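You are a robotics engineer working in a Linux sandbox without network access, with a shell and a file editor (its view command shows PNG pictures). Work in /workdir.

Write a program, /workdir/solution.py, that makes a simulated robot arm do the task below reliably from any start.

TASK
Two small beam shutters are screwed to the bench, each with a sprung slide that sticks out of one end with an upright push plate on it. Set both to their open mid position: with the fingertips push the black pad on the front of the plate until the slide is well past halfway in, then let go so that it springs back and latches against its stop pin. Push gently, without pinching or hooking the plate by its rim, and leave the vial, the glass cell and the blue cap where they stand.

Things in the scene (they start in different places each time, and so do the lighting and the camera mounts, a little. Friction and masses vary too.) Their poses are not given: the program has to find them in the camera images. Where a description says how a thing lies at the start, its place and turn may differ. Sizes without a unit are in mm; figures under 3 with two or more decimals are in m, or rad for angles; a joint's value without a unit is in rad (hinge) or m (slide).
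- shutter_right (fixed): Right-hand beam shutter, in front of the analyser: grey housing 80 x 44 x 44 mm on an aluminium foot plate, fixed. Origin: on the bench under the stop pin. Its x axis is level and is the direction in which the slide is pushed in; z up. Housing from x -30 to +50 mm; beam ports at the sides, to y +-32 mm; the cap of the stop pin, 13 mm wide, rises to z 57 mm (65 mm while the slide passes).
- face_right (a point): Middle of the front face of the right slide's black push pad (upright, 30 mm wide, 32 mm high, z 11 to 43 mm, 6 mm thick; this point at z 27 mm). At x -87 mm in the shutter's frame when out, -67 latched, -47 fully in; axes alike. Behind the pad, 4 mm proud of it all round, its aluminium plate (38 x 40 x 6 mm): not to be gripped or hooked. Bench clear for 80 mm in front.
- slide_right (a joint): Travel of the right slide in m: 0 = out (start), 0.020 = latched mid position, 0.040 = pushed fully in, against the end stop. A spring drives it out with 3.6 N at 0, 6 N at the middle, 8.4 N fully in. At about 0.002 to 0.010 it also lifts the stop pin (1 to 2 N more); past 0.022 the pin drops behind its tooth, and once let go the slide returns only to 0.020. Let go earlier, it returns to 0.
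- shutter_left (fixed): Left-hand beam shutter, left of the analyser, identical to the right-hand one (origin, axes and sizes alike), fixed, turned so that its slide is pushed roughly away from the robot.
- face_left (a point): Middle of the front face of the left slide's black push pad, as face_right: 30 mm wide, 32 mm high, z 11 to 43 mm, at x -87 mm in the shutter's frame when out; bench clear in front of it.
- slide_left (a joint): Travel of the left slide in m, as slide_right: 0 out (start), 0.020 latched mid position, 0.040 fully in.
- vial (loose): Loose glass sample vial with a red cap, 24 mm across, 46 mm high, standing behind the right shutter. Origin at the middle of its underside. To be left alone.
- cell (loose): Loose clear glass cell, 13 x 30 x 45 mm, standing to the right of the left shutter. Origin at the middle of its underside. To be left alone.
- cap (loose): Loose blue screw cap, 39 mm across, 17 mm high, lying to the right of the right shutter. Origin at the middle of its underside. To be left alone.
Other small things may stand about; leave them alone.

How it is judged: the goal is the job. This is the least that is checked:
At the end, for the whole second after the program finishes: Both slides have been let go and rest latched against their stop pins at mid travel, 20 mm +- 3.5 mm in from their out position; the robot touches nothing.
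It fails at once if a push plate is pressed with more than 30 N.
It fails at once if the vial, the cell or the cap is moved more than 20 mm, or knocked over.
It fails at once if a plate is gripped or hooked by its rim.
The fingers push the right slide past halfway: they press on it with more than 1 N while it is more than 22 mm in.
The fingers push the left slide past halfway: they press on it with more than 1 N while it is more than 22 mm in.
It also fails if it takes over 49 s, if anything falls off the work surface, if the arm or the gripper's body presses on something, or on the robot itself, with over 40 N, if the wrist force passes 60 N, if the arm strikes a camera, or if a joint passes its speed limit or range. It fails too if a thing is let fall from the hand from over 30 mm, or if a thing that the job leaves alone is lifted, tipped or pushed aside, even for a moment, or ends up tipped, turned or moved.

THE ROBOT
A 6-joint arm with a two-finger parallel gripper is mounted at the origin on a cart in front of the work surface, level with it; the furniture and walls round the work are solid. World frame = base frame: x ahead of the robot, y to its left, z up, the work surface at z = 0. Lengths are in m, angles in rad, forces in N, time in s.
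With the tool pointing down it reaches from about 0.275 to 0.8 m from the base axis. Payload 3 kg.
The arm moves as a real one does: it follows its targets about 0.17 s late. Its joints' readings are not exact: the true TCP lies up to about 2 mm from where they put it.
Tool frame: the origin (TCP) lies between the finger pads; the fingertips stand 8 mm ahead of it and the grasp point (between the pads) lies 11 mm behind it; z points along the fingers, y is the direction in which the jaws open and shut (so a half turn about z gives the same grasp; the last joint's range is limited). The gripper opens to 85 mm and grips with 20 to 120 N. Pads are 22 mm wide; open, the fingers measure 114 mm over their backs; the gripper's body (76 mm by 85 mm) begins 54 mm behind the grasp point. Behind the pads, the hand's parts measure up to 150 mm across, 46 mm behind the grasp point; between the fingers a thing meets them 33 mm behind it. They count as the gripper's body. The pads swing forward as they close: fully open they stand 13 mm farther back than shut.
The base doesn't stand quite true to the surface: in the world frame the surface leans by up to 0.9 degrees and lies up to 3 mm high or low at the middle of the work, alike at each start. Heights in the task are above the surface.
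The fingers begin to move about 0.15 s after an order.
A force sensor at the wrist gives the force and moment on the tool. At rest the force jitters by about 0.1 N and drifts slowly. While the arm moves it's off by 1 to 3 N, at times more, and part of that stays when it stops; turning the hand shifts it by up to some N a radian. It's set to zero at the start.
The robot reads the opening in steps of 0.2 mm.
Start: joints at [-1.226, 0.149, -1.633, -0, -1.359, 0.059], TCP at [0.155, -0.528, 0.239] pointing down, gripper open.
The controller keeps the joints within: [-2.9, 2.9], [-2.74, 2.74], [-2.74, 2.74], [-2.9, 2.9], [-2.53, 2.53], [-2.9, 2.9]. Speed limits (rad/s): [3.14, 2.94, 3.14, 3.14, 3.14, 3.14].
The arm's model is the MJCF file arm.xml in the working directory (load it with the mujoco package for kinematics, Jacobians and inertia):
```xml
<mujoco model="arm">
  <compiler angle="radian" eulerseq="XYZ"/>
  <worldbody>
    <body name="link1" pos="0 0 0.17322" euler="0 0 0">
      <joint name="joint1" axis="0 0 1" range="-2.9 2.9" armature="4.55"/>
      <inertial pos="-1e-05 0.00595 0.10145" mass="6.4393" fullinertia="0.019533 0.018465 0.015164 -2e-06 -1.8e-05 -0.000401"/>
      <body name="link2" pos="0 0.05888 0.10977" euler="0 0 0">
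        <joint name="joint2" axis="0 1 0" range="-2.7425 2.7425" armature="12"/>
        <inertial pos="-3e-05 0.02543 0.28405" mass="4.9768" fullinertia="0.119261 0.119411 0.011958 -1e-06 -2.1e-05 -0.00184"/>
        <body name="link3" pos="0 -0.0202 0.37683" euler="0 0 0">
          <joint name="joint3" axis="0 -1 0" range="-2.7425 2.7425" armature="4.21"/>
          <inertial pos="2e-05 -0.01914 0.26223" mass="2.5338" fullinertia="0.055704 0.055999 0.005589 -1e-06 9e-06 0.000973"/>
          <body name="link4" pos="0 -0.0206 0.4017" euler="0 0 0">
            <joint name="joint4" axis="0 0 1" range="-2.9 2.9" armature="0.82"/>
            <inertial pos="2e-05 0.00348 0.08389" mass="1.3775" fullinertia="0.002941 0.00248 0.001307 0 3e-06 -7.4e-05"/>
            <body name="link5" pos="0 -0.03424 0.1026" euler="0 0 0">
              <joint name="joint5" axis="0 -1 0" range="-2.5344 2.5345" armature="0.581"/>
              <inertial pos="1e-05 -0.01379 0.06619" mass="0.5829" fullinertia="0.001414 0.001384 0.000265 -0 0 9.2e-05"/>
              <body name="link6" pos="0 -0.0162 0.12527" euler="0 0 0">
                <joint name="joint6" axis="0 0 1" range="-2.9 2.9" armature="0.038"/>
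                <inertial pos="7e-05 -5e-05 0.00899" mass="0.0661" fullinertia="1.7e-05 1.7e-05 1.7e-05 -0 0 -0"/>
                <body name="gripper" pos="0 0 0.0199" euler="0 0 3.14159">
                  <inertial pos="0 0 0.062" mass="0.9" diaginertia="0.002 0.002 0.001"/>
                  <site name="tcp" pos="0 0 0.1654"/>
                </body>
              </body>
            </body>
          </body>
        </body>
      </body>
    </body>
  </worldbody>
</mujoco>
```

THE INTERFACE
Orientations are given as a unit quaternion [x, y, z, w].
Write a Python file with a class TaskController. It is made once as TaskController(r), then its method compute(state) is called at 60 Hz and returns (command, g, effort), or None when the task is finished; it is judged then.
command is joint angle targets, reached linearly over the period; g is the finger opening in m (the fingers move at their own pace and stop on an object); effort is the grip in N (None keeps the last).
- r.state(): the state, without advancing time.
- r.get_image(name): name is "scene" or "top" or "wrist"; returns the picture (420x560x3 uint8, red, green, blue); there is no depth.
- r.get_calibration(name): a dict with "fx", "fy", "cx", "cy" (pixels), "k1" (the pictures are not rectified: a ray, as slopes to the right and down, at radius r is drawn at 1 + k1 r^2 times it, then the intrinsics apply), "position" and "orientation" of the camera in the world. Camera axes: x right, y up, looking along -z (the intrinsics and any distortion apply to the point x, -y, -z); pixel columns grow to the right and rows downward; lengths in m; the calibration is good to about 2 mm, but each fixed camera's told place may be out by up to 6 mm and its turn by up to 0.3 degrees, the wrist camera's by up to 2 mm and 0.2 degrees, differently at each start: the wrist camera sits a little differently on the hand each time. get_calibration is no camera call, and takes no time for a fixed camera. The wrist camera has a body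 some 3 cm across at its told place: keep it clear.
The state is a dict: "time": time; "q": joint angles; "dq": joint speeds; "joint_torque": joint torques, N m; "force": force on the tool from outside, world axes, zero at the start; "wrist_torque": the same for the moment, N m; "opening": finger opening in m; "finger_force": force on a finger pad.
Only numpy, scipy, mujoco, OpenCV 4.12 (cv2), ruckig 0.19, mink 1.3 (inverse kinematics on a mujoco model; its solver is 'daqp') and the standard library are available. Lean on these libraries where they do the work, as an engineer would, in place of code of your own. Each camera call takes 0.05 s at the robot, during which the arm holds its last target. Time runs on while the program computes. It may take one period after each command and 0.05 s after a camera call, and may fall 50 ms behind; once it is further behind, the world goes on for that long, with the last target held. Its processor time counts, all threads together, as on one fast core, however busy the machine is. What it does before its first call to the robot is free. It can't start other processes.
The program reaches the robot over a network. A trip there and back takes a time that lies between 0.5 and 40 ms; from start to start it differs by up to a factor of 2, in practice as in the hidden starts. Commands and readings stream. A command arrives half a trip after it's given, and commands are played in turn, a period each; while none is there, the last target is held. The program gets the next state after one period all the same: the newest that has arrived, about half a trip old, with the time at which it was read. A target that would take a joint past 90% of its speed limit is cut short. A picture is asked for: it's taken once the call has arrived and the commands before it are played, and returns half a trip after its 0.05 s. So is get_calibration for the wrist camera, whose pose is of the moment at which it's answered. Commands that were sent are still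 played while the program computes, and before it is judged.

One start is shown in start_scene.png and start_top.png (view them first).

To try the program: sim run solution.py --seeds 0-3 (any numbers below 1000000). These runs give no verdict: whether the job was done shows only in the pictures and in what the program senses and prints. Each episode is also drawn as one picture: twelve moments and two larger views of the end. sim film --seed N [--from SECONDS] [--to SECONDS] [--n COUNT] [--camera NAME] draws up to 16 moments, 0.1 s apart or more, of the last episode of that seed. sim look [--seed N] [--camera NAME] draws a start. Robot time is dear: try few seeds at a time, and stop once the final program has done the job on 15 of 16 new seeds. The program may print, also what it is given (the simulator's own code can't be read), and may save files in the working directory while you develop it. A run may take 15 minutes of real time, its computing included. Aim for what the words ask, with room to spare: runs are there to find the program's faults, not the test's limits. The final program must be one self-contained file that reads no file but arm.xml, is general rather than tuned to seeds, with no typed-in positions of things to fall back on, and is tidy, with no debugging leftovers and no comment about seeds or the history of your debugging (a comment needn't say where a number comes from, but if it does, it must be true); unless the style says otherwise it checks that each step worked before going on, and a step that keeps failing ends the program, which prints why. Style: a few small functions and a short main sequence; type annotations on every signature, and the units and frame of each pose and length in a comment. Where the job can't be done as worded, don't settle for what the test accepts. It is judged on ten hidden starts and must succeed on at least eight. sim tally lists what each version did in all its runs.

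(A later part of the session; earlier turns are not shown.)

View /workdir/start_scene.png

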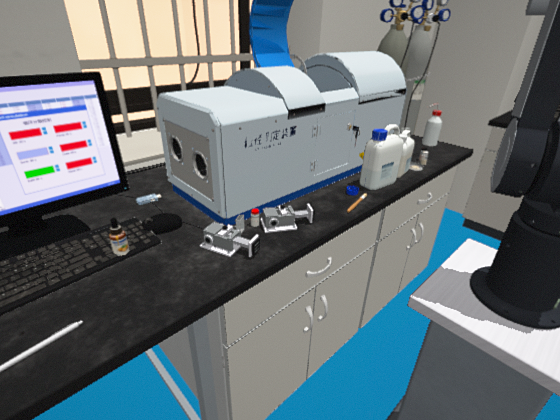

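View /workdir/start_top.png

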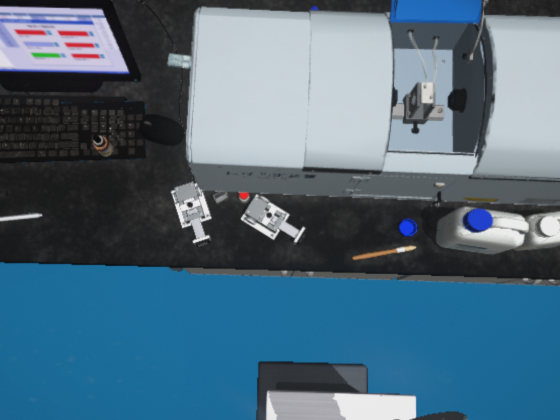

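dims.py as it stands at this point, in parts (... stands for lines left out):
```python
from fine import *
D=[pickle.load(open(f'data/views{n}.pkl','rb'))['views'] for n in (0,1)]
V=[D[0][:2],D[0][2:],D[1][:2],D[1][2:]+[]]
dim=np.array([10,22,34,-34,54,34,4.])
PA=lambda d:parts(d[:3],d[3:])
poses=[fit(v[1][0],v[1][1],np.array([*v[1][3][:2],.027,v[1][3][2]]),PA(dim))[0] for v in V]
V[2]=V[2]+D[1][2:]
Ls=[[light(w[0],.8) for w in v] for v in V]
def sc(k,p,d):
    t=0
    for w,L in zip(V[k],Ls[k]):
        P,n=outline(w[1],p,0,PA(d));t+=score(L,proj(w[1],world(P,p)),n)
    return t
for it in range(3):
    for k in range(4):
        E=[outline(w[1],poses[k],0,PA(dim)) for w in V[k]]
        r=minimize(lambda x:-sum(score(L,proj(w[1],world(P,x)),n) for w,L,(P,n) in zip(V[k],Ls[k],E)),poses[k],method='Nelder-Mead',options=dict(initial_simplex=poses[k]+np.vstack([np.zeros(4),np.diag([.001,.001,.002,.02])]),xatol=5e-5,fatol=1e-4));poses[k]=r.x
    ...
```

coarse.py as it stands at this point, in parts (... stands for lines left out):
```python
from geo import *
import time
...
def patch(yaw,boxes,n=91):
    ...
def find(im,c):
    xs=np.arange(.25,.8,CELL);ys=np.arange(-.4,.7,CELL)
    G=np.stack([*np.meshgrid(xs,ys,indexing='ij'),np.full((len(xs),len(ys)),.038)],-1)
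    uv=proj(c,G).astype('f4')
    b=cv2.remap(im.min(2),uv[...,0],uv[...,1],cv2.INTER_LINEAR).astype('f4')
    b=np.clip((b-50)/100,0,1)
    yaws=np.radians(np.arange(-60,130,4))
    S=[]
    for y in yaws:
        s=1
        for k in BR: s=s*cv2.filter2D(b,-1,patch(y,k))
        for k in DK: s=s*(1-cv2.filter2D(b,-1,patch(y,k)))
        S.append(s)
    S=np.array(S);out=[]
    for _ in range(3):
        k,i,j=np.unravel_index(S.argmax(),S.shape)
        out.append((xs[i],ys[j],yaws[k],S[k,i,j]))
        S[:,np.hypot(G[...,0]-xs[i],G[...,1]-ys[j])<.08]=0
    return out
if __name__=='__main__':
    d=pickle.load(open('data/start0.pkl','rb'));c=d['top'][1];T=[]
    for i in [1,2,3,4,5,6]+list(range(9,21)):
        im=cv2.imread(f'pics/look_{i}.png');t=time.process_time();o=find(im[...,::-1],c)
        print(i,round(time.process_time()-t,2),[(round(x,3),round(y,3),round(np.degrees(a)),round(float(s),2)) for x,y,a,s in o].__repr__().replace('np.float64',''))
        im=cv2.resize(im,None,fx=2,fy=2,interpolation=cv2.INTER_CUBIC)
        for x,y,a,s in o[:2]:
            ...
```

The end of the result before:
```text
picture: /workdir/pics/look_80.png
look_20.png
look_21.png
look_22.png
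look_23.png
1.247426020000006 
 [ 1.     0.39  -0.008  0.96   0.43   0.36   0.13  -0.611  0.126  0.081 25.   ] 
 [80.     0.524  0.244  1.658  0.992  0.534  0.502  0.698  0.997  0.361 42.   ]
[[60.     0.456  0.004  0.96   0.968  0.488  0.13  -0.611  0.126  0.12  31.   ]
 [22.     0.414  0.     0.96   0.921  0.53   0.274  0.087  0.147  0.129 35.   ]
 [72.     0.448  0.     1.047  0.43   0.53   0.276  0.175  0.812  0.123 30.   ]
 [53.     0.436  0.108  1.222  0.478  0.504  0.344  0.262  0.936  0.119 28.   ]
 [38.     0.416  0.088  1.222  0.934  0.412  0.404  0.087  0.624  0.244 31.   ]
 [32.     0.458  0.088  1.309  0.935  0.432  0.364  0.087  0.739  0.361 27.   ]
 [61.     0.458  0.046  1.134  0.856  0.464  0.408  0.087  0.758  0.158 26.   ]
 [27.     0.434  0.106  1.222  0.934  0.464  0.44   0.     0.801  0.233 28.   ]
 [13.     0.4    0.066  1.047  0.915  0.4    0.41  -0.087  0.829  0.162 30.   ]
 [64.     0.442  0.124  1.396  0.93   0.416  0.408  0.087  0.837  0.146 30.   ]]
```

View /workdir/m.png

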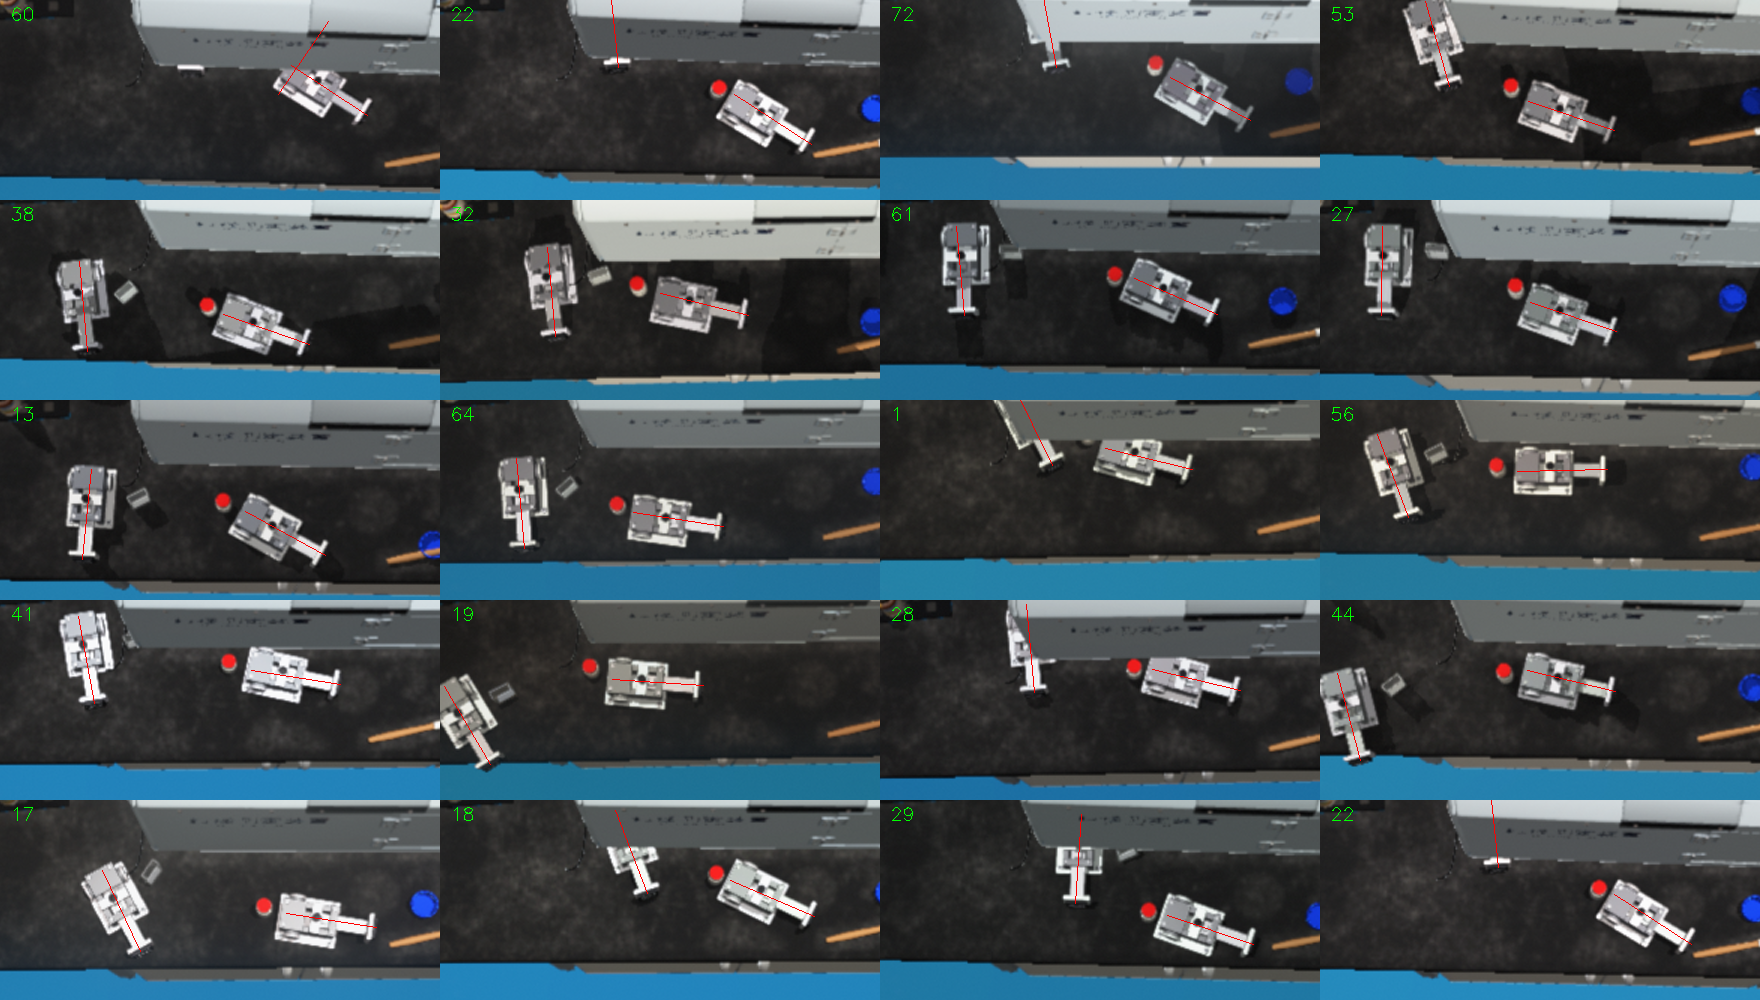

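```bash
cd /workdir; cat > solution.py <<'E'
"""Latch two sprung beam shutters at mid travel by pushing their pads with the shut fingertips.

The top camera finds the shutters roughly, the wrist camera then places each pad exactly, and
the wrist force tells whether the slide was pushed and whether it stayed in.

Units are m, rad, N and s unless a comment says mm. Frames:
  world: the robot's base frame, x ahead, y left, z up;
  pad:   origin at the middle of the pad's face with the slide out, x the way it is pushed, z up;
  tool:  origin at the TCP, z along the fingers, x towards the wrist camera.
"""
from __future__ import annotations

import itertools
from typing import Any, Generator

import cv2
import mink
import mujoco
import numpy as np
import ruckig
from scipy.interpolate import CubicSpline
from scipy.ndimage import map_coordinates
from scipy.optimize import minimize
from scipy.spatial.transform import Rotation, Slerp

Array = np.ndarray
PadPose = np.ndarray  # the pad frame in the world: [x, y, z (m), yaw (rad)]
ToolPose = tuple[Array, Rotation]  # the tool frame in the world: position (m), rotation
Camera = dict[str, Any]  # as r.get_calibration gives it
Steps = Generator[Array, None, Any]  # yields one joint target (rad) per period

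PERIOD = 1 / 60  # s
PAD_HEIGHT = 0.027  # m, middle of the pad above the bench

# The shutter with its slide out, as boxes in the pad frame, in the order in which they cover one
# another when seen from above and in front: (low corner in mm, high corner in mm, is bright).
SHUTTER_BOXES = [
    ((53.5, -34, -27), (142, 34, -21), True),  # foot plate
    ((57, -22, -21), (137, 22, 17), True),  # housing
    ((12, -10, -5), (57, 10, 6), True),  # bar of the slide
    ((6, -19, -20), (12, 19, 20), True),  # push plate
    ((0, -15, -16), (6, 15, 16), False),  # pad
]
# The shutter seen from above, as patches (x from, x to, y from, y to) in mm in the pad frame,
# each with the shade of plan_shades that it must show.
SHUTTER_PATCHES = [
    ((6, 12, -18, 18), "metal"),  # push plate
    ((-16, -2, -22, 22), "dark"),  # bench in front of the plate
    ((-2, 10, 25, 33), "dark or hidden"),  # bench beside the plate
    ((-2, 10, -33, -25), "dark or hidden"),
    ((14, 44, -9, 9), "metal or hidden"),  # bar
    ((16, 34, 15, 27), "dark or hidden"),  # bench beside the bar
    ((16, 34, -27, -15), "dark or hidden"),
    ((57, 85, -26, 26), "metal or hidden"),  # front of the housing
]
PLAN_CELL = 0.002  # m, cell of the plan view made from the top camera's picture
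PLAN_X, PLAN_Y = (0.28, 0.70), (-0.20, 0.65)  # m, world: the area searched
MIN_PLAN_MATCH = 0.15  # of 1
MIN_EDGE_CONTRAST = 0.2  # of 1, round the push plate and the pad

TILT = np.radians(40)  # of the fingers below level while they push
WRIST_SETBACK = 0.24  # m, level distance from the fingertips back to the wrist at that tilt
WRIST_RADIUS = (0.34, 0.39)  # m from the base axis: elbow not too folded, wrist short of the bench
TRANSIT_X, TRANSIT_Z = 0.35, 0.20  # m, world: the TCP's lane in front of the bench

# Places of the fingertips in the pad frame, in m: a depth along x, a height along z.
LOOK_DEPTH, LOOK_HEIGHT = -0.035, 0.045
PUSH_HEIGHT = 0.002
READY_DEPTH = -0.015
PUSH_DEPTH = 0.031  # midway between the pin's drop at 0.022 and the end stop at 0.040
CHECK_DEPTH = 0.010  # only an unlatched slide follows the fingers back to here

FAST, SLOW, GENTLE = 0.35, 0.12, 0.03  # m/s of the TCP
JOINT_SPEED = 1.5  # rad/s
BUMP_FORCE, PUSH_FORCE_LIMIT = 22.0, 15.0  # N, change of wrist force that halts a move
SPRING_FELT = 3.0  # N, more than this along the slide means its spring bears on the fingers
GRIP = 20.0  # N
ATTEMPTS = 2


class Failure(Exception):
    """A step cannot be done; the message says why."""


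# ---------------------------------------------------------------- vision

def project(camera: Camera, points: Array) -> Array:
    """Pixels (column, row) at which world points (m) are drawn."""
    local = (points - camera["position"]) @ Rotation.from_quat(camera["orientation"]).as_matrix()
    slopes = local[..., :2] * [1, -1] / -local[..., 2:]
    slopes = slopes * (1 + camera["k1"] * (slopes**2).sum(-1, keepdims=True))
    return slopes * [camera["fx"], camera["fy"]] + [camera["cx"], camera["cy"]]


def sample(image: Array, pixels: Array) -> Array:
    """Values of a one-channel image at pixels (column, row)."""
    return map_coordinates(image, [pixels[..., 1], pixels[..., 0]], order=1)


def to_world(pad: PadPose, points: Array) -> Array:
    """Points (m) of the pad frame in the world."""
    return Rotation.from_euler("z", pad[3]).apply(points) + pad[:3]


def whiteness(image: Array) -> Array:
    """1 on bright metal, 0 on the black bench and on anything strongly coloured."""
    return np.clip((image.min(axis=2).astype(np.float32) - 45) / 105, 0, 1)


def plan_shades(plan: Array) -> dict[str, Array]:
    """How well (0 to 1) each cell of a plan view's whiteness fits each shade.

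    A light area wider than a shutter is the analyser, which may hide all but the push plate.
    """
    wide = np.ones((round(0.11 / PLAN_CELL),) * 2, np.uint8)
    hidden = cv2.morphologyEx((plan > 0.15).astype(np.uint8), cv2.MORPH_OPEN, wide) > 0
    return {
        "metal": np.where(hidden, 0, plan),
        "dark": np.where(hidden, 0, 1 - plan),
        "metal or hidden": np.where(hidden, 0.85, plan),
        "dark or hidden": np.where(hidden, 0.85, 1 - plan),
    }


def patch_kernel(patch: tuple[int, int, int, int], yaw: float) -> Array:
    """Filter that averages a plan view over a patch (mm, pad frame) of a shutter turned by yaw."""
    x, y = np.mgrid[-45:46, -45:46] * PLAN_CELL * 1000
    along, across = x * np.cos(yaw) + y * np.sin(yaw), y * np.cos(yaw) - x * np.sin(yaw)
    inside = (along >= patch[0]) & (along <= patch[1]) & (across >= patch[2]) & (across <= patch[3])
    return inside.astype(np.float32) / inside.sum()


def find_shutters(image: Array, camera: Camera) -> list[PadPose]:
    """Rough poses of the two pads from the top camera, the right one first."""
    x, y = np.meshgrid(np.arange(*PLAN_X, PLAN_CELL), np.arange(*PLAN_Y, PLAN_CELL), indexing="ij")
    cells = np.dstack([x, y, np.full_like(x, PAD_HEIGHT + 0.012)])  # m, world: about the slide's top
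    shades = plan_shades(sample(whiteness(image), project(camera, cells)))
    yaws = np.radians(np.arange(-35, 111, 5))
    match = np.array([
        np.prod([cv2.filter2D(shades[shade], -1, patch_kernel(patch, yaw))
                 for patch, shade in SHUTTER_PATCHES], axis=0)
        for yaw in yaws])
    pads = []
    for _ in range(2):
        k, i, j = np.unravel_index(match.argmax(), match.shape)
        if match[k, i, j] < MIN_PLAN_MATCH:
            raise Failure(f"the top camera shows only {len(pads)} of the 2 shutters")
        pads.append(np.array([x[i, j], y[i, j], PAD_HEIGHT, yaws[k]]))
        middle = to_world(pads[-1], np.array([0.07, 0, 0]))
        match[:, np.hypot(x - middle[0], y - middle[1]) < 0.09] = 0
    return sorted(pads, key=lambda pad: pad[1])


def outline(camera: Camera, pad: PadPose, size: tuple[int, ...]) -> tuple[Array, Array]:
    """Where a shutter shows bright against dark in a picture of this size (rows, columns).

    Returns points (m, pad frame) and, for each, the unit step in pixels towards the dark side.
    """
    drawing = np.zeros(size, np.uint8)
    points, normals = [], []
    for low, high, bright in SHUTTER_BOXES:
        corners = np.array(list(itertools.product(*zip(low, high)))) / 1000
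        pixels = project(camera, to_world(pad, corners))
        hull = cv2.convexHull(pixels.astype(np.float32), returnPoints=False)[:, 0]
        cv2.fillConvexPoly(drawing, np.round(pixels[hull]).astype(np.int32), 255 * bright)
        for a, b in zip(hull, np.roll(hull, -1)):
            side = pixels[b] - pixels[a]
            length = np.linalg.norm(side)
            along = np.linspace(corners[a], corners[b], int(length / 2) + 2)[1:-1]
            points.extend(along)
            normals.extend([np.array([side[1], -side[0]]) / (length if bright else -length)] * len(along))
    points, normals = np.array(points), np.array(normals)
    shown = contrast(drawing / 255, project(camera, to_world(pad, points)), 1.7 * normals) > 0.6
    return points[shown], normals[shown]


def contrast(image: Array, pixels: Array, steps: Array) -> Array:
    """How much brighter the image is a step before each pixel than a step after it."""
    return sample(image, pixels - steps) - sample(image, pixels + steps)


def search_pad(white: Array, camera: Camera, guess: PadPose) -> PadPose:
    """The best fit to a wrist picture's whiteness on a grid of places and yaws round the guess."""
    blurred = cv2.GaussianBlur(white, (0, 0), 1.5)
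    offsets = np.arange(-0.024, 0.025, 0.002)  # m, along world x and y
    shifts = np.array(list(itertools.product(offsets, offsets, [0.0])))
    fits = []
    for turn in np.radians(np.arange(-15, 16, 3)):
        pad = guess + [0, 0, 0, turn]
        points, normals = outline(camera, pad, white.shape)
        pixels = project(camera, to_world(pad, points) + shifts[:, None])
        scores = contrast(blurred, pixels, 2 * normals).mean(axis=1)
        fits.append((scores.max(), pad + [*shifts[scores.argmax()], 0]))
    return max(fits, key=lambda fit: fit[0])[1]


def refine_pad(white: Array, camera: Camera, pad: PadPose, blur: float) -> tuple[PadPose, float]:
    """The nearest best fit at this blur (pixels), and the contrast round its plate and pad."""
    blurred = cv2.GaussianBlur(white, (0, 0), blur)
    points, normals = outline(camera, pad, white.shape)

    def contrasts(pose: PadPose) -> Array:
        return contrast(blurred, project(camera, to_world(pose, points)), normals)

    simplex = pad + np.vstack([np.zeros(4), np.diag([0.001, 0.001, -0.002, 0.02])])
    pad = minimize(lambda pose: -contrasts(pose).mean(), pad, method="Nelder-Mead",
                   options={"initial_simplex": simplex, "xatol": 5e-5}).x
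    return pad, float(contrasts(pad)[points[:, 0] < 0.0125].mean())


def measure_pad(image: Array, camera: Camera, guess: PadPose) -> PadPose | None:
    """The pad's exact pose from a wrist picture, or None if no shutter fits near the guess."""
    white = whiteness(image)
    pad, _ = refine_pad(white, camera, search_pad(white, camera, guess), blur=1.5)
    pad, edge_contrast = refine_pad(white, camera, pad, blur=0.7)
    return pad if edge_contrast > MIN_EDGE_CONTRAST and abs(pad[2] - PAD_HEIGHT) < 0.011 else None


# ---------------------------------------------------------------- poses and paths

def hand_rotation(heading: float, tilt: float) -> Rotation:
    """Fingers pointing along a heading (world yaw) and tilt below level, with the camera on top."""
    return Rotation.from_euler("ZYX", [heading, tilt - np.pi / 2, np.pi])


def choose_heading(pad: PadPose) -> float:
    """The heading (world yaw) of the fingers nearest the push direction that suits the arm.

    It keeps the wrist off the bench, where the analyser and the canisters stand, the elbow from
    folding up, and the hand out of line with the forearm, where the wrist is singular.
    """
    headings = pad[3] + np.linspace(-0.9, 0.9, 91)
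    x, y = pad[:2, None] - WRIST_SETBACK * np.array([np.cos(headings), np.sin(headings)])  # m, world
    too_near = np.maximum(WRIST_RADIUS[0] - np.hypot(x, y), 0)
    too_far = np.maximum(np.hypot(x, np.minimum(y, 0)) - WRIST_RADIUS[1], 0)
    in_line = np.maximum(0.45 - np.abs(headings - np.arctan2(pad[1], pad[0])), 0)
    skew = np.abs(headings - pad[3]) + 0.9 * np.abs(headings)  # to the slide and to the bench
    return float(headings[np.argmin(skew + 50 * (too_near + too_far) + 10 * in_line)])


def fingertip_pose(pad: PadPose, heading: float, depth: float, height: float) -> ToolPose:
    """Tool pose with the leading part of the fingertips at (depth, 0, height) m in the pad frame."""
    rotation = hand_rotation(heading, TILT)
    side = np.clip((heading - pad[3]) / 0.3, -1, 1)  # a skewed hand leads with a corner
    leading = np.array([0.011, 0.006 * side, 0.008])  # m, tool frame
    return to_world(pad, np.array([depth, 0, height])) - rotation.apply(leading), rotation


def transit_pose(pad: PadPose, heading: float) -> ToolPose:
    """Tool pose, fingers down, in the lane in front of the bench, level with this shutter."""
    y = pad[1] - 0.05 * np.sin(heading)  # m, world
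    return np.array([TRANSIT_X, y, TRANSIT_Z]), hand_rotation(heading, np.pi / 2)


def timing(rate: float) -> Array:
    """Progress from 0 to 1 at each period of a smooth move whose top speed is rate (1/s)."""
    request, trajectory = ruckig.InputParameter(1), ruckig.Trajectory(1)
    request.target_position = [1.0]
    request.max_velocity, request.max_acceleration, request.max_jerk = [rate], [3 * rate], [20 * rate]
    ruckig.Ruckig(1).calculate(request, trajectory)
    times = np.linspace(0, trajectory.duration, int(trajectory.duration / PERIOD) + 2)[1:]
    return np.array([trajectory.at_time(time)[0][0] for time in times])


class Kinematics:
    """Straight moves of the tool as joint angles."""

    def __init__(self) -> None:
        self.arm = mink.Configuration(mujoco.MjModel.from_xml_path("arm.xml"))
        self.task = mink.FrameTask("tcp", "site", position_cost=1.0, orientation_cost=0.3)

    def pose(self, q: Array) -> ToolPose:
        self.arm.update(q)
        matrix = self.arm.get_transform_frame_to_world("tcp", "site").as_matrix()
        return matrix[:3, 3], Rotation.from_matrix(matrix[:3, :3])

    def solve(self, goal: ToolPose, near: Array) -> Array:
        """Joint angles for a tool pose, found from the angles near."""
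        self.arm.update(near)
        rotation = mink.SO3.from_matrix(goal[1].as_matrix())
        self.task.set_target(mink.SE3.from_rotation_and_translation(rotation, goal[0]))
        for _ in range(20):
            self.arm.integrate_inplace(mink.solve_ik(self.arm, [self.task], 1.0, "daqp", 1e-6), 1.0)
            if np.linalg.norm(self.task.compute_error(self.arm)) < 1e-4:
                return self.arm.q
        raise Failure(f"the arm cannot reach {goal[0].round(3)}")

    def line(self, q: Array, goal: ToolPose, speed: float) -> Array:
        """Joint targets, one per period, from q straight to the goal at up to speed (m/s)."""
        position, rotation = self.pose(q)
        length, turn = np.linalg.norm(goal[0] - position), (goal[1] * rotation.inv()).magnitude()
        shares = np.linspace(0, 1, 4 + int(length / 0.03 + turn / 0.08))
        slerp = Slerp([0, 1], Rotation.concatenate([rotation, goal[1]]))
        waypoints = [q]
        for share in shares[1:]:
            pose = (position + share * (goal[0] - position), slerp(share))
            waypoints.append(self.solve(pose, waypoints[-1]))
        path = CubicSpline(shares, waypoints)
        seconds = max(length / speed, np.abs(path(shares, 1)).max() / JOINT_SPEED, 0.2)
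        return path(timing(1 / seconds))


# ---------------------------------------------------------------- the job

class TaskController:
    def __init__(self, r: Any) -> None:
        self.robot = r
        self.kinematics = Kinematics()
        self.state = r.state()
        self.target = np.array(self.state["q"])  # rad, the last joint target
        self.steps = self.run()

    def compute(self, state: dict[str, Any]) -> tuple[Array, float, float] | None:
        self.state = state
        try:
            self.target = next(self.steps)
        except StopIteration:
            return None
        except Failure as failure:
            print(f"Stopped: {failure}")
            return None
        return self.target, 0.0, GRIP

    def run(self) -> Steps:
        right, left = find_shutters(self.robot.get_image("top"), self.robot.get_calibration("top"))
        yield from self.set_shutter("right", right)
        yield from self.move(transit_pose(right, choose_heading(right)), FAST)
        yield from self.set_shutter("left", left)

    def set_shutter(self, name: str, guess: PadPose) -> Steps:
        """Come in from the transit lane, latch one shutter and end clear of it."""
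        heading = choose_heading(guess)
        yield from self.move(transit_pose(guess, heading), FAST)
        pad = yield from self.locate(name, guess, heading)
        for _ in range(ATTEMPTS):
            latched = yield from self.push(pad, heading)
            if latched:
                break
        yield from self.move(fingertip_pose(pad, heading, LOOK_DEPTH, LOOK_HEIGHT), SLOW)
        if not latched:
            raise Failure(f"the {name} slide did not latch in {ATTEMPTS} pushes")
        print(f"The {name} shutter is latched.")

    def locate(self, name: str, guess: PadPose, heading: float) -> Steps:
        """Look at a shutter with the wrist camera, from lower down if need be; returns its PadPose."""
        for height in (LOOK_HEIGHT, LOOK_HEIGHT / 3):
            yield from self.move(fingertip_pose(guess, heading, LOOK_DEPTH, height), FAST)
            yield from self.settle()
            pad = measure_pad(self.robot.get_image("wrist"), self.robot.get_calibration("wrist"), guess)
            if pad is not None:
                return pad
        raise Failure(f"the wrist camera does not find the {name} shutter's pad")

    def push(self, pad: PadPose, heading: float) -> Steps:
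        """Push the slide in and ease it back; returns whether it was felt and then stayed in."""
        def at(depth: float) -> ToolPose:
            return fingertip_pose(pad, heading, depth, PUSH_HEIGHT)

        outward = -np.array([np.cos(pad[3]), np.sin(pad[3]), 0])  # world: the way the spring pushes
        yield from self.move(at(READY_DEPTH), SLOW)
        yield from self.settle()
        yield from self.try_move(at(PUSH_DEPTH), GENTLE, PUSH_FORCE_LIMIT)
        pressed = yield from self.settle()
        yield from self.move(at(CHECK_DEPTH), GENTLE)
        eased = yield from self.settle()
        yield from self.move(at(READY_DEPTH), GENTLE)
        free = yield from self.settle()
        return (pressed - free) @ outward > SPRING_FELT > (eased - free) @ outward

    def try_move(self, goal: ToolPose, speed: float, force_limit: float) -> Steps:
        """Move straight at speed (m/s); returns False if halted by force_limit (N) on the way."""
        force_before = np.array(self.state["force"])
        for q in self.kinematics.line(self.target, goal, speed):
            if np.linalg.norm(self.state["force"] - force_before) > force_limit:
                yield np.array(self.state["q"])
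                return False
            yield q
        return True

    def move(self, goal: ToolPose, speed: float) -> Steps:
        """Move straight at speed (m/s) through space that should be free."""
        if not (yield from self.try_move(goal, speed, BUMP_FORCE)):
            raise Failure(f"the hand met something on its way to {goal[0].round(3)}")

    def settle(self) -> Steps:
        """Hold until the arm has caught up; returns the wrist force (N, world) at rest."""
        forces = []
        for _ in range(round(0.5 / PERIOD)):
            yield self.target
            forces.append(self.state["force"])
        return np.mean(forces[-6:], axis=0)
E
cat > t_coarse.py <<'E'
import solution as S,pickle,cv2,numpy as np,time
d=pickle.load(open('data/start0.pkl','rb'));c=d['top'][1];T=[];res=[]
src=open('solution.py').read().replace("for _ in range(2):\n        k, i, j","for _ in range(3):\n        k, i, j").replace("MIN_PLAN_MATCH = 0.15","MIN_PLAN_MATCH = 0").replace("PAD_HEIGHT, yaws[k]]))","PAD_HEIGHT, yaws[k],match[k,i,j]]))").replace("return sorted(pads, key=lambda pad: pad[1])","return pads")
ns={};exec(src,ns)
import glob,re
for i in sorted(int(re.findall(r'\d+',f)[0]) for f in glob.glob('pics/look_*.png')):
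    if i in(7,8):continue
    im=cv2.imread(f'pics/look_{i}.png');t=time.process_time();o=ns['find_shutters'](im[...,::-1],c);t=time.process_time()-t
    a=sorted(o[:2],key=lambda v:v[1]);res.append([i,*a[0][[0,1,3,4]],*a[1][[0,1,3,4]],o[2][4]])
    im=cv2.resize(im,None,fx=1.5,fy=1.5,interpolation=cv2.INTER_CUBIC)
    for n,(x,y,z,a,s) in enumerate(o):
        p=(S.project(c,np.array([[x,y,.038],[x+.1*np.cos(a),y+.1*np.sin(a),.038]]))*1.5+.5).astype(int);cv2.line(im,tuple(map(int,p[0])),tuple(map(int,p[1])),(0,0,255) if n<2 else (255,255,0))
    cv2.putText(im,str(i),(170,245),0,.6,(0,255,0));T.append(im[225:425,160:600])
res=np.array(res);np.set_printoptions(precision=3,suppress=True,linewidth=150)
print(t,'\n',res.min(0),'\n',res.max(0));k=np.argsort(np.minimum(res[:,4],res[:,8]))[:12];print(res[k])
k=list(k)+list(np.argsort(-res[:,9])[:8]);print(res[k[12:]])
cv2.imwrite('m.png',np.vstack([np.hstack([T[j] for j in k[i:i+4]]) for i in range(0,20,4)]))
for n in (0,1):
  for im,c,st,(x,y,a) in pickle.load(open(f'data/views{n}.pkl','rb'))['views']:
    t=time.process_time();p=S.measure_pad(im,c,np.array([x,y,.027,a]));print(p*[1e3,1e3,1e3,57.3],S.refine_pad(S.whiteness(im),c,p,.7)[1],time.process_time()-t)
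E
python t_coarse.py
```

View /workdir/m.png

```text
1.3160435260000014 
 [ 1.     0.39  -0.136 -0.087  0.15   0.36   0.    -0.175  0.132  0.066] 
 [80.     0.524  0.244  1.658  0.913  0.534  0.502  0.96   0.927  0.287]
[[60.     0.458  0.004  1.047  0.823  0.52   0.254 -0.087  0.132  0.119]
 [22.     0.514 -0.136 -0.087  0.15   0.414  0.     0.96   0.809  0.135]
 [72.     0.448  0.     1.047  0.386  0.528  0.276  0.175  0.522  0.174]
 [ 1.     0.522  0.08   1.222  0.761  0.534  0.28   0.524  0.39   0.089]
 [53.     0.436  0.108  1.222  0.443  0.504  0.344  0.262  0.781  0.192]
 [80.     0.398  0.016  0.96   0.852  0.482  0.25   0.349  0.446  0.092]
 [38.     0.416  0.088  1.222  0.852  0.412  0.404  0.087  0.493  0.201]
 [61.     0.46   0.046  1.134  0.571  0.464  0.408  0.087  0.501  0.143]
 [32.     0.458  0.088  1.396  0.686  0.432  0.362  0.175  0.555  0.171]
 [28.     0.49   0.014  1.222  0.802  0.494  0.31   0.087  0.572  0.083]
 [62.     0.39   0.152  1.134  0.658  0.452  0.452 -0.087  0.573  0.138]
 [31.     0.412  0.072  1.134  0.592  0.404  0.382  0.262  0.584  0.18 ]]
[[75.     0.458  0.154  1.309  0.821  0.464  0.374  0.611  0.861  0.287]
 [ 9.     0.446  0.172  1.134  0.827  0.456  0.434  0.349  0.768  0.264]
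 [12.     0.436  0.158  1.222  0.865  0.42   0.39   0.349  0.832  0.254]
 [70.     0.432  0.026  1.309  0.849  0.454  0.298  0.436  0.898  0.252]
 [63.     0.456  0.032  1.396  0.804  0.47   0.418  0.087  0.75   0.241]
 [24.     0.414  0.108  1.134  0.82   0.408  0.404 -0.175  0.805  0.209]
 [42.     0.47   0.094  1.396  0.679  0.454  0.434  0.175  0.676  0.208]
 [27.     0.432  0.108  1.222  0.71   0.464  0.438  0.     0.617  0.205]]
[443.342  81.261  21.945  66.57 ] 0.5295109152793884 0.22510284599999864
[443.455  81.547  21.934  66.65 ] 0.540632426738739 0.27613003599999786
[433.673 441.417  22.649  -0.591] 0.6403011083602905 0.2560811780000023
[434.033 441.45   22.557  -0.616] 0.6591176986694336 0.29323977299999626
[528.008  72.815  22.901  73.19 ] 0.5692931413650513 0.26586909200000264
[527.984  73.115  22.805  73.201] 0.5945301651954651 0.29361553299999343
[537.307 276.332  23.815  26.591] 0.5132114887237549 0.2547176579999899
[537.12  276.778  23.509  26.688] 0.5141210556030273 0.2748038360000038
```

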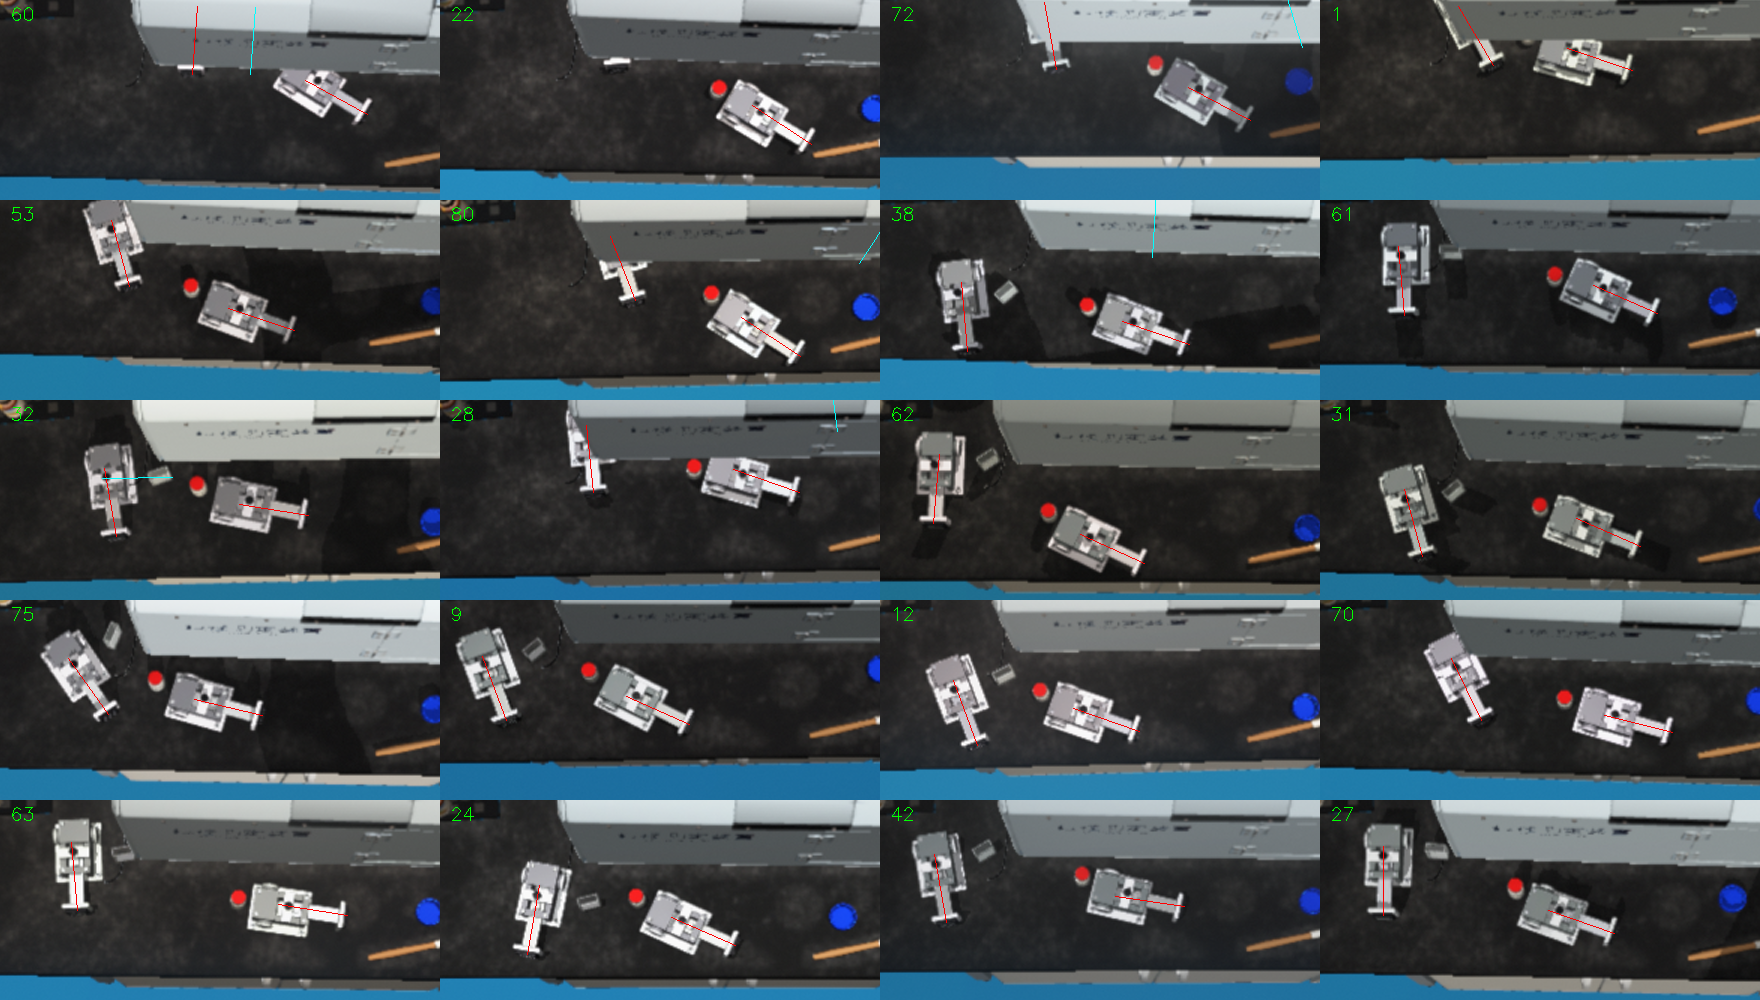

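```bash
cd /workdir; python - <<'E'
s=open('solution.py').read()
a=s.index('def plan_shades');b=s.index('def patch_kernel')
s=s[:a]+'''def plan_shades(plan: Array) -> dict[str, Array]:
    """How well (0 to 1) each cell of a plan view's whiteness fits each shade.

    A light area wider than a shutter is the analyser, which may hide all but the push plate.
    """
    light = cv2.medianBlur((plan > 0.1).astype(np.uint8), 15)  # closes over lettering and seams
    wide = np.ones((round(0.11 / PLAN_CELL),) * 2, np.uint8)
    hidden = cv2.morphologyEx(light, cv2.MORPH_OPEN, wide) > 0
    metal = np.minimum(1.4 * plan, 1)  # metal in shadow counts in full
    return {
        "metal": np.where(hidden, 0, metal),
        "dark": np.where(hidden, 0, 1 - metal),
        "metal or hidden": np.where(hidden, 0.9, metal),
        "dark or hidden": np.where(hidden, 0.9, 1 - metal),
    }


'''+s[b:]
a=s.index('def find_shutters');b=s.index('def outline')
s=s[:a]+'''def find_shutters(image: Array, camera: Camera) -> dict[str, PadPose]:
    """Rough poses of the two pads from the top camera, by name."""
    x, y = np.meshgrid(np.arange(*PLAN_X, PLAN_CELL), np.arange(*PLAN_Y, PLAN_CELL), indexing="ij")
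    cells = np.dstack([x, y, np.full_like(x, PAD_HEIGHT + 0.012)])  # m, world: about the slide's top
    shades = plan_shades(sample(whiteness(image), project(camera, cells)))
    pads, allowed = {}, np.ones(x.shape, bool)
    for name, yaws in PUSH_YAWS.items():
        match = allowed * np.array([
            np.prod([cv2.filter2D(shades[shade], -1, patch_kernel(patch, yaw))
                     for patch, shade in SHUTTER_PATCHES], axis=0)
            for yaw in yaws])
        k, i, j = np.unravel_index(match.argmax(), match.shape)
        if match[k, i, j] < MIN_PLAN_MATCH:
            raise Failure(f"the top camera does not find the {name} shutter")
        pads[name] = np.array([x[i, j], y[i, j], PAD_HEIGHT, yaws[k]])
        allowed = y > y[i, j] + 0.14  # the next lies more than a shutter's length to the left
    return pads


'''+s[b:]
s=s.replace('''MIN_PLAN_MATCH =''','''PUSH_YAWS = {  # rad, world: the push directions searched, roughly leftward and roughly ahead
    "right": np.radians(np.arange(40, 116, 5)),
    "left": np.radians(np.arange(-35, 56, 5)),
}
MIN_PLAN_MATCH =''')
s=s.replace('''        right, left = find_shutters(self.robot.get_image("top"), self.robot.get_calibration("top"))
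        yield from self.set_shutter("right", right)
        yield from self.move(transit_pose(right, choose_heading(right)), FAST)
        yield from self.set_shutter("left", left)
''','''        pads = find_shutters(self.robot.get_image("top"), self.robot.get_calibration("top"))
        yield from self.set_shutter("right", pads["right"])
        yield from self.move(transit_pose(pads["right"], choose_heading(pads["right"])), FAST)
        yield from self.set_shutter("left", pads["left"])
''')
open('solution.py','w').write(s)
E
cat > t_coarse.py <<'E'
import solution as S,pickle,cv2,numpy as np,time,glob,re
d=pickle.load(open('data/start0.pkl','rb'));c=d['top'][1];T=[];res=[]
src=open('solution.py').read().replace("< MIN_PLAN_MATCH","< 0").replace("PAD_HEIGHT, yaws[k]])","PAD_HEIGHT, yaws[k],match[k,i,j],match[:,np.hypot(x-x[i,j],y-y[i,j])>.03].max()])")
ns={};exec(src,ns)
for i in sorted(int(re.findall(r'\d+',f)[0]) for f in glob.glob('pics/look_*.png')):
    if i in(7,8):continue
    im=cv2.imread(f'pics/look_{i}.png');t=time.process_time();o=list(ns['find_shutters'](im[...,::-1],c).values());t=time.process_time()-t
    res.append([i,*o[0][[0,1,3,4,5]],*o[1][[0,1,3,4,5]]])
    im=cv2.resize(im,None,fx=1.5,fy=1.5,interpolation=cv2.INTER_CUBIC)
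    for n,(x,y,z,a,s,_) in enumerate(o):
        p=(S.project(c,np.array([[x,y,.038],[x+.1*np.cos(a),y+.1*np.sin(a),.038]]))*1.5+.5).astype(int);cv2.line(im,tuple(map(int,p[0])),tuple(map(int,p[1])),(0,0,255))
    cv2.putText(im,str(i),(170,245),0,.6,(0,255,0));T.append(im[225:425,160:600])
res=np.array(res);np.set_printoptions(precision=3,suppress=True,linewidth=150)
print(t,'\n',res.min(0),'\n',res.max(0),(res[:,7]-res[:,2]).min());k=np.argsort(np.minimum(res[:,4]/res[:,5],res[:,9]/res[:,10]))[:12];print(res[k])
cv2.imwrite('m.png',np.vstack([np.hstack([T[j] for j in k[i:i+4]]) for i in range(0,12,4)]))
E
python t_coarse.py
cat > chk.py <<'E'
from solution import *
np.set_printoptions(precision=2,suppress=True,linewidth=200)
A=Kinematics();q0=np.array([-1.226,.149,-1.633,0,-1.359,.059])
boxes={'analyser':([.569,-.6,.052],[.9,.32,.38]),'can':([.455,-.5,0],[.56,-.2,.21]),'bench':([.4,-1,-.05],[1,1,0])}
def spheres(q):
    p,r=A.pose(q);d=A.arm.data
    P=[(p+r.apply(v),rad) for v,rad in [([.084,.004,-.134],.022),([0,.055,-.08],.012),([0,-.055,-.08],.012),([0,0,-.1],.045),([0,0,-.15],.045),([0,0,-.2],.045),([0,0,-.26],.05),([0,0,-.31],.07),([0,.026,-.043],.012),([0,-.026,-.043],.012)]]
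    P+=[(d.xpos[4]*(1-t)+d.xpos[3]*t,.06) for t in (0,.3,.6)]
    return P
def clear(Q):
    o={k:9 for k in boxes}
    for q in Q[::4]:
        for c,rad in spheres(q):
            for k,(a,b) in boxes.items(): o[k]=min(o[k],np.linalg.norm(np.maximum(np.maximum(a-c,c-b),0))-rad)
    return np.array(list(o.values()))*1000
for x,y,a in [(x-.087*np.cos(np.radians(a)),y,a) for x in (.46,.51,.56) for y in (-.01,.1,.24) for a in (55,95)]+[(x,y,a) for x in (.38,.46,.56) for y in (.22,.34,.49) for a in (-14,10,38)]:
    f=np.array([x,y,.025,np.radians(a)]);h=choose_heading(f);q=q0;Q=[]
    try:
      for p,v in [(transit_pose(f,h),FAST),(fingertip_pose(f,h,LOOK_DEPTH,LOOK_HEIGHT),FAST),(fingertip_pose(f,h,READY_DEPTH,.002),SLOW),(fingertip_pose(f,h,PUSH_DEPTH,.002),GENTLE)]:
        Q.append(A.line(q,p,v));q=Q[-1][-1]
    except Failure: print(x,y,a,round(np.degrees(h)),'IK FAIL',len(Q));continue
    ts=[round(len(k)/60,1) for k in Q];Q=np.vstack(Q)
    print(round(x,3),y,a,'h',round(np.degrees(h)),ts,'max|q|',np.abs(Q).max(0)[2:],'q5',Q[:,4].max().round(2),'clr',clear(Q).round())
E
python chk.py
```

View /workdir/m.png

```text
1.679843624 
 [ 1.     0.39  -0.008  0.698  0.634  0.072  0.36   0.232 -0.611  0.     0.   ] 
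 [80.     0.524  0.438  1.658  0.969  0.928  0.678  0.58   0.698  0.982  0.485] 0.14000000000000018
[[40.     0.422  0.342  0.698  0.899  0.89   0.626  0.55  -0.262  0.003  0.001]
 [54.     0.4    0.358  0.698  0.887  0.877  0.616  0.51   0.524  0.003  0.   ]
 [11.     0.43   0.402  0.698  0.942  0.928  0.638  0.542 -0.611  0.     0.   ]
 [67.     0.404  0.438  0.698  0.879  0.862  0.678  0.58  -0.436  0.     0.   ]
 [65.     0.41   0.398  0.698  0.939  0.918  0.634  0.546 -0.262  0.002  0.001]
 [75.     0.458  0.154  1.309  0.965  0.928  0.464  0.374  0.611  0.966  0.228]
 [21.     0.442  0.204  1.309  0.917  0.833  0.422  0.47   0.698  0.833  0.063]
 [68.     0.458  0.202  1.484  0.925  0.84   0.416  0.432  0.524  0.98   0.056]
 [77.     0.436  0.196  1.658  0.871  0.76   0.372  0.468  0.524  0.856  0.172]
 [19.     0.5    0.154  1.396  0.882  0.757  0.394  0.456  0.524  0.887  0.118]
 [66.     0.464  0.13   1.222  0.914  0.759  0.458  0.446  0.524  0.956  0.064]
 [60.     0.456  0.004  0.96   0.908  0.148  0.514  0.238 -0.175  0.137  0.107]]
0.41 -0.01 55 h 55 [2.0, 1.5, 0.9, 2.0] max|q| [2.33 1.12 1.36 2.39] q5 -1.02 clr [127.  81.  39.]
0.468 -0.01 95 h 55 [2.0, 1.4, 0.9, 2.0] max|q| [2.22 1.15 1.36 2.32] q5 -0.99 clr [79. 26. 39.]
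0.41 0.1 55 h 68 [2.2, 1.6, 0.9, 2.0] max|q| [2.37 1.16 1.39 2.38] q5 -0.99 clr [111.  89.  39.]
0.468 0.1 95 h 65 [2.2, 1.5, 0.9, 2.0] max|q| [2.26 1.19 1.39 2.3 ] q5 -0.95 clr [62. 32. 39.]
0.41 0.24 55 h 73 [2.6, 1.8, 0.9, 2.0] max|q| [2.39 1.32 1.44 2.3 ] q5 -0.84 clr [104. 160.  39.]
0.468 0.24 95 h 71 [2.6, 1.8, 0.9, 2.0] max|q| [2.31 1.32 1.44 2.23] q5 -0.82 clr [ 53. 116.  39.]
0.46 -0.01 55 h 55 [2.0, 1.4, 0.9, 2.0] max|q| [2.26 1.15 1.36 2.34] q5 -0.99 clr [77. 52. 39.]
0.518 -0.01 95 h 45 [2.0, 1.6, 0.9, 2.0] max|q| [2.22 1.3  1.36 2.24] q5 -0.85 clr [47. 14. 39.]
0.46 0.1 55 h 56 [2.3, 1.8, 0.9, 2.0] max|q| [2.37 1.31 1.39 2.3 ] q5 -0.85 clr [75. 94. 39.]
0.518 0.1 95 h 54 [2.3, 1.7, 0.9, 2.0] max|q| [2.26 1.34 1.39 2.23] q5 -0.8 clr [31. 40. 39.]
0.46 0.24 55 h 60 [2.6, 2.2, 0.9, 2.0] max|q| [2.39 1.5  1.44 2.24] q5 -0.67 clr [ 71. 165.  39.]
0.518 0.24 95 h 57 [2.6, 2.1, 0.9, 2.0] max|q| [2.31 1.51 1.44 2.18] q5 -0.64 clr [ 25. 140.  39.]
0.51 -0.01 55 h 46 [2.0, 1.6, 0.9, 2.0] max|q| [2.26 1.28 1.36 2.26] q5 -0.86 clr [39. 36. 39.]
0.568 -0.01 95 h 43 [2.0, 1.6, 0.9, 2.0] max|q| [2.21 1.32 1.36 2.18] q5 -0.81 clr [ -2. -12.  39.]
0.51 0.1 55 h 55 [2.3, 1.7, 0.9, 2.0] max|q| [2.29 1.32 1.39 2.25] q5 -0.82 clr [27. 58. 39.]
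0.568 0.1 95 h 43 [2.3, 2.0, 0.9, 2.0] max|q| [2.27 1.49 1.39 2.17] q5 -0.65 clr [-2. 51. 39.]
0.51 0.24 55 h 55 [2.6, 2.4, 0.9, 2.0] max|q| [2.31 1.54 1.44 2.2 ] q5 -0.61 clr [ 27. 165.  39.]
0.568 0.24 95 h 48 [2.6, 2.5, 0.9, 2.0] max|q| [2.31 1.64 1.44 2.14] q5 -0.51 clr [ -9. 157.  39.]
0.38 0.22 -14 h -21 [2.8, 1.6, 0.9, 2.0] max|q| [2.51 1.36 1.45 2.56] q5 -0.88 clr [120. 176.  45.]
0.38 0.22 10 h -21 [2.8, 1.6, 0.9, 2.0] max|q| [2.55 1.34 1.45 2.56] q5 -0.89 clr [120. 176.  45.]
0.38 0.22 38 h 80 [2.6, 1.7, 0.9, 2.0] max|q| [2.4  1.19 1.43 2.35] q5 -0.96 clr [117. 143.  39.]
0.38 0.34 -14 h -14 [3.1, 1.5, 0.9, 2.0] max|q| [2.35 1.3  1.48 2.49] q5 -0.9 clr [117. 188.  47.]
0.38 0.34 10 h 7 [3.0, 2.1, 0.9, 2.0] max|q| [2.56 1.79 1.48 2.54] q5 -0.66 clr [115. 182.  49.]
0.38 0.34 38 h 7 [3.0, 2.2, 0.9, 2.0] max|q| [2.61 1.77 1.48 2.55] q5 -0.67 clr [115. 182.  52.]
0.38 0.49 -14 h -14 [3.5, 1.3, 0.9, 2.0] max|q| [2.37 1.12 1.51 2.35] q5 -1.02 clr [145. 203.  47.]
0.38 0.49 10 h 10 [3.4, 1.9, 0.9, 2.0] max|q| [2.37 1.56 1.51 2.39] q5 -0.71 clr [140. 195.  48.]
0.38 0.49 38 h 25 [3.4, 2.9, 0.9, 2.0] max|q| [2.4  2.02 1.51 2.54] q5 -0.48 clr [143. 192.  45.]
0.46 0.22 -14 h -14 [2.7, 1.9, 0.9, 2.0] max|q| [2.5  1.67 1.45 2.52] q5 -0.71 clr [105. 174.  39.]
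0.46 0.22 10 h -9 [2.7, 2.1, 0.9, 2.0] max|q| [2.6  1.78 1.45 2.55] q5 -0.67 clr [109. 173.  39.]
0.46 0.22 38 h -9 [2.7, 2.2, 0.9, 2.0] max|q| [2.62 1.76 1.45 2.55] q5 -0.67 clr [115. 172.  39.]
0.46 0.34 -14 h -14 [3.1, 1.5, 0.9, 2.0] max|q| [2.35 1.4  1.48 2.42] q5 -0.82 clr [115. 188.  39.]
0.46 0.34 10 h 10 [3.0, 2.7, 0.9, 2.0] max|q| [2.5  2.08 1.48 2.57] q5 -0.52 clr [107. 181.  39.]
0.46 0.34 38 h 10 [3.0, 3.0, 0.9, 2.0] max|q| [2.54 2.08 1.48 2.6 ] q5 -0.48 clr [112. 181.  39.]
0.46 0.49 -14 h -14 [3.5, 1.3, 0.9, 2.0] max|q| [2.37 1.18 1.51 2.28] q5 -0.95 clr [145. 203.  39.]
0.46 0.49 10 h 10 [3.4, 2.0, 0.9, 2.0] max|q| [2.37 1.66 1.51 2.36] q5 -0.62 clr [140. 195.  39.]
0.46 0.49 38 h 21 [3.4, 3.0, 0.9, 2.0] max|q| [2.37 2.01 1.51 2.49] q5 -0.46 clr [142. 193.  39.]
0.56 0.22 -14 h -14 [2.7, 2.1, 0.9, 2.0] max|q| [2.34 1.76 1.45 2.46] q5 -0.63 clr [  5. 174.  39.]
0.56 0.22 10 h -5 [2.7, 2.9, 0.9, 2.0] max|q| [2.46 2.05 1.45 2.56] q5 -0.5 clr [ 11. 171.  39.]
0.56 0.22 38 h -4 [2.7, 3.2, 0.9, 2.0] max|q| [2.47 2.1  1.45 2.58] q5 -0.46 clr [ 17. 171.  39.]
0.56 0.34 -14 h -14 [3.1, 1.6, 0.9, 2.0] max|q| [2.35 1.47 1.48 2.33] q5 -0.74 clr [ 18. 188.  39.]
0.56 0.34 10 h 5 [3.0, 2.9, 0.9, 2.0] max|q| [2.34 2.02 1.48 2.5 ] q5 -0.48 clr [ 10. 182.  39.]
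0.56 0.34 38 h 5 [3.0, 3.0, 0.9, 2.0] max|q| [2.34 2.03 1.48 2.51] q5 -0.47 clr [ 16. 182.  39.]
0.56 0.49 -14 h -14 [3.5, 1.4, 0.9, 2.0] max|q| [2.37 1.22 1.51 2.17] q5 -0.89 clr [131. 203.  39.]
0.56 0.49 10 h 10 [3.4, 2.3, 0.9, 2.0] max|q| [2.37 1.71 1.51 2.29] q5 -0.52 clr [104. 195.  39.]
0.56 0.49 38 h 15 [3.4, 2.9, 0.9, 2.0] max|q| [2.37 1.92 1.51 2.37] q5 -0.45 clr [100. 194.  39.]
```

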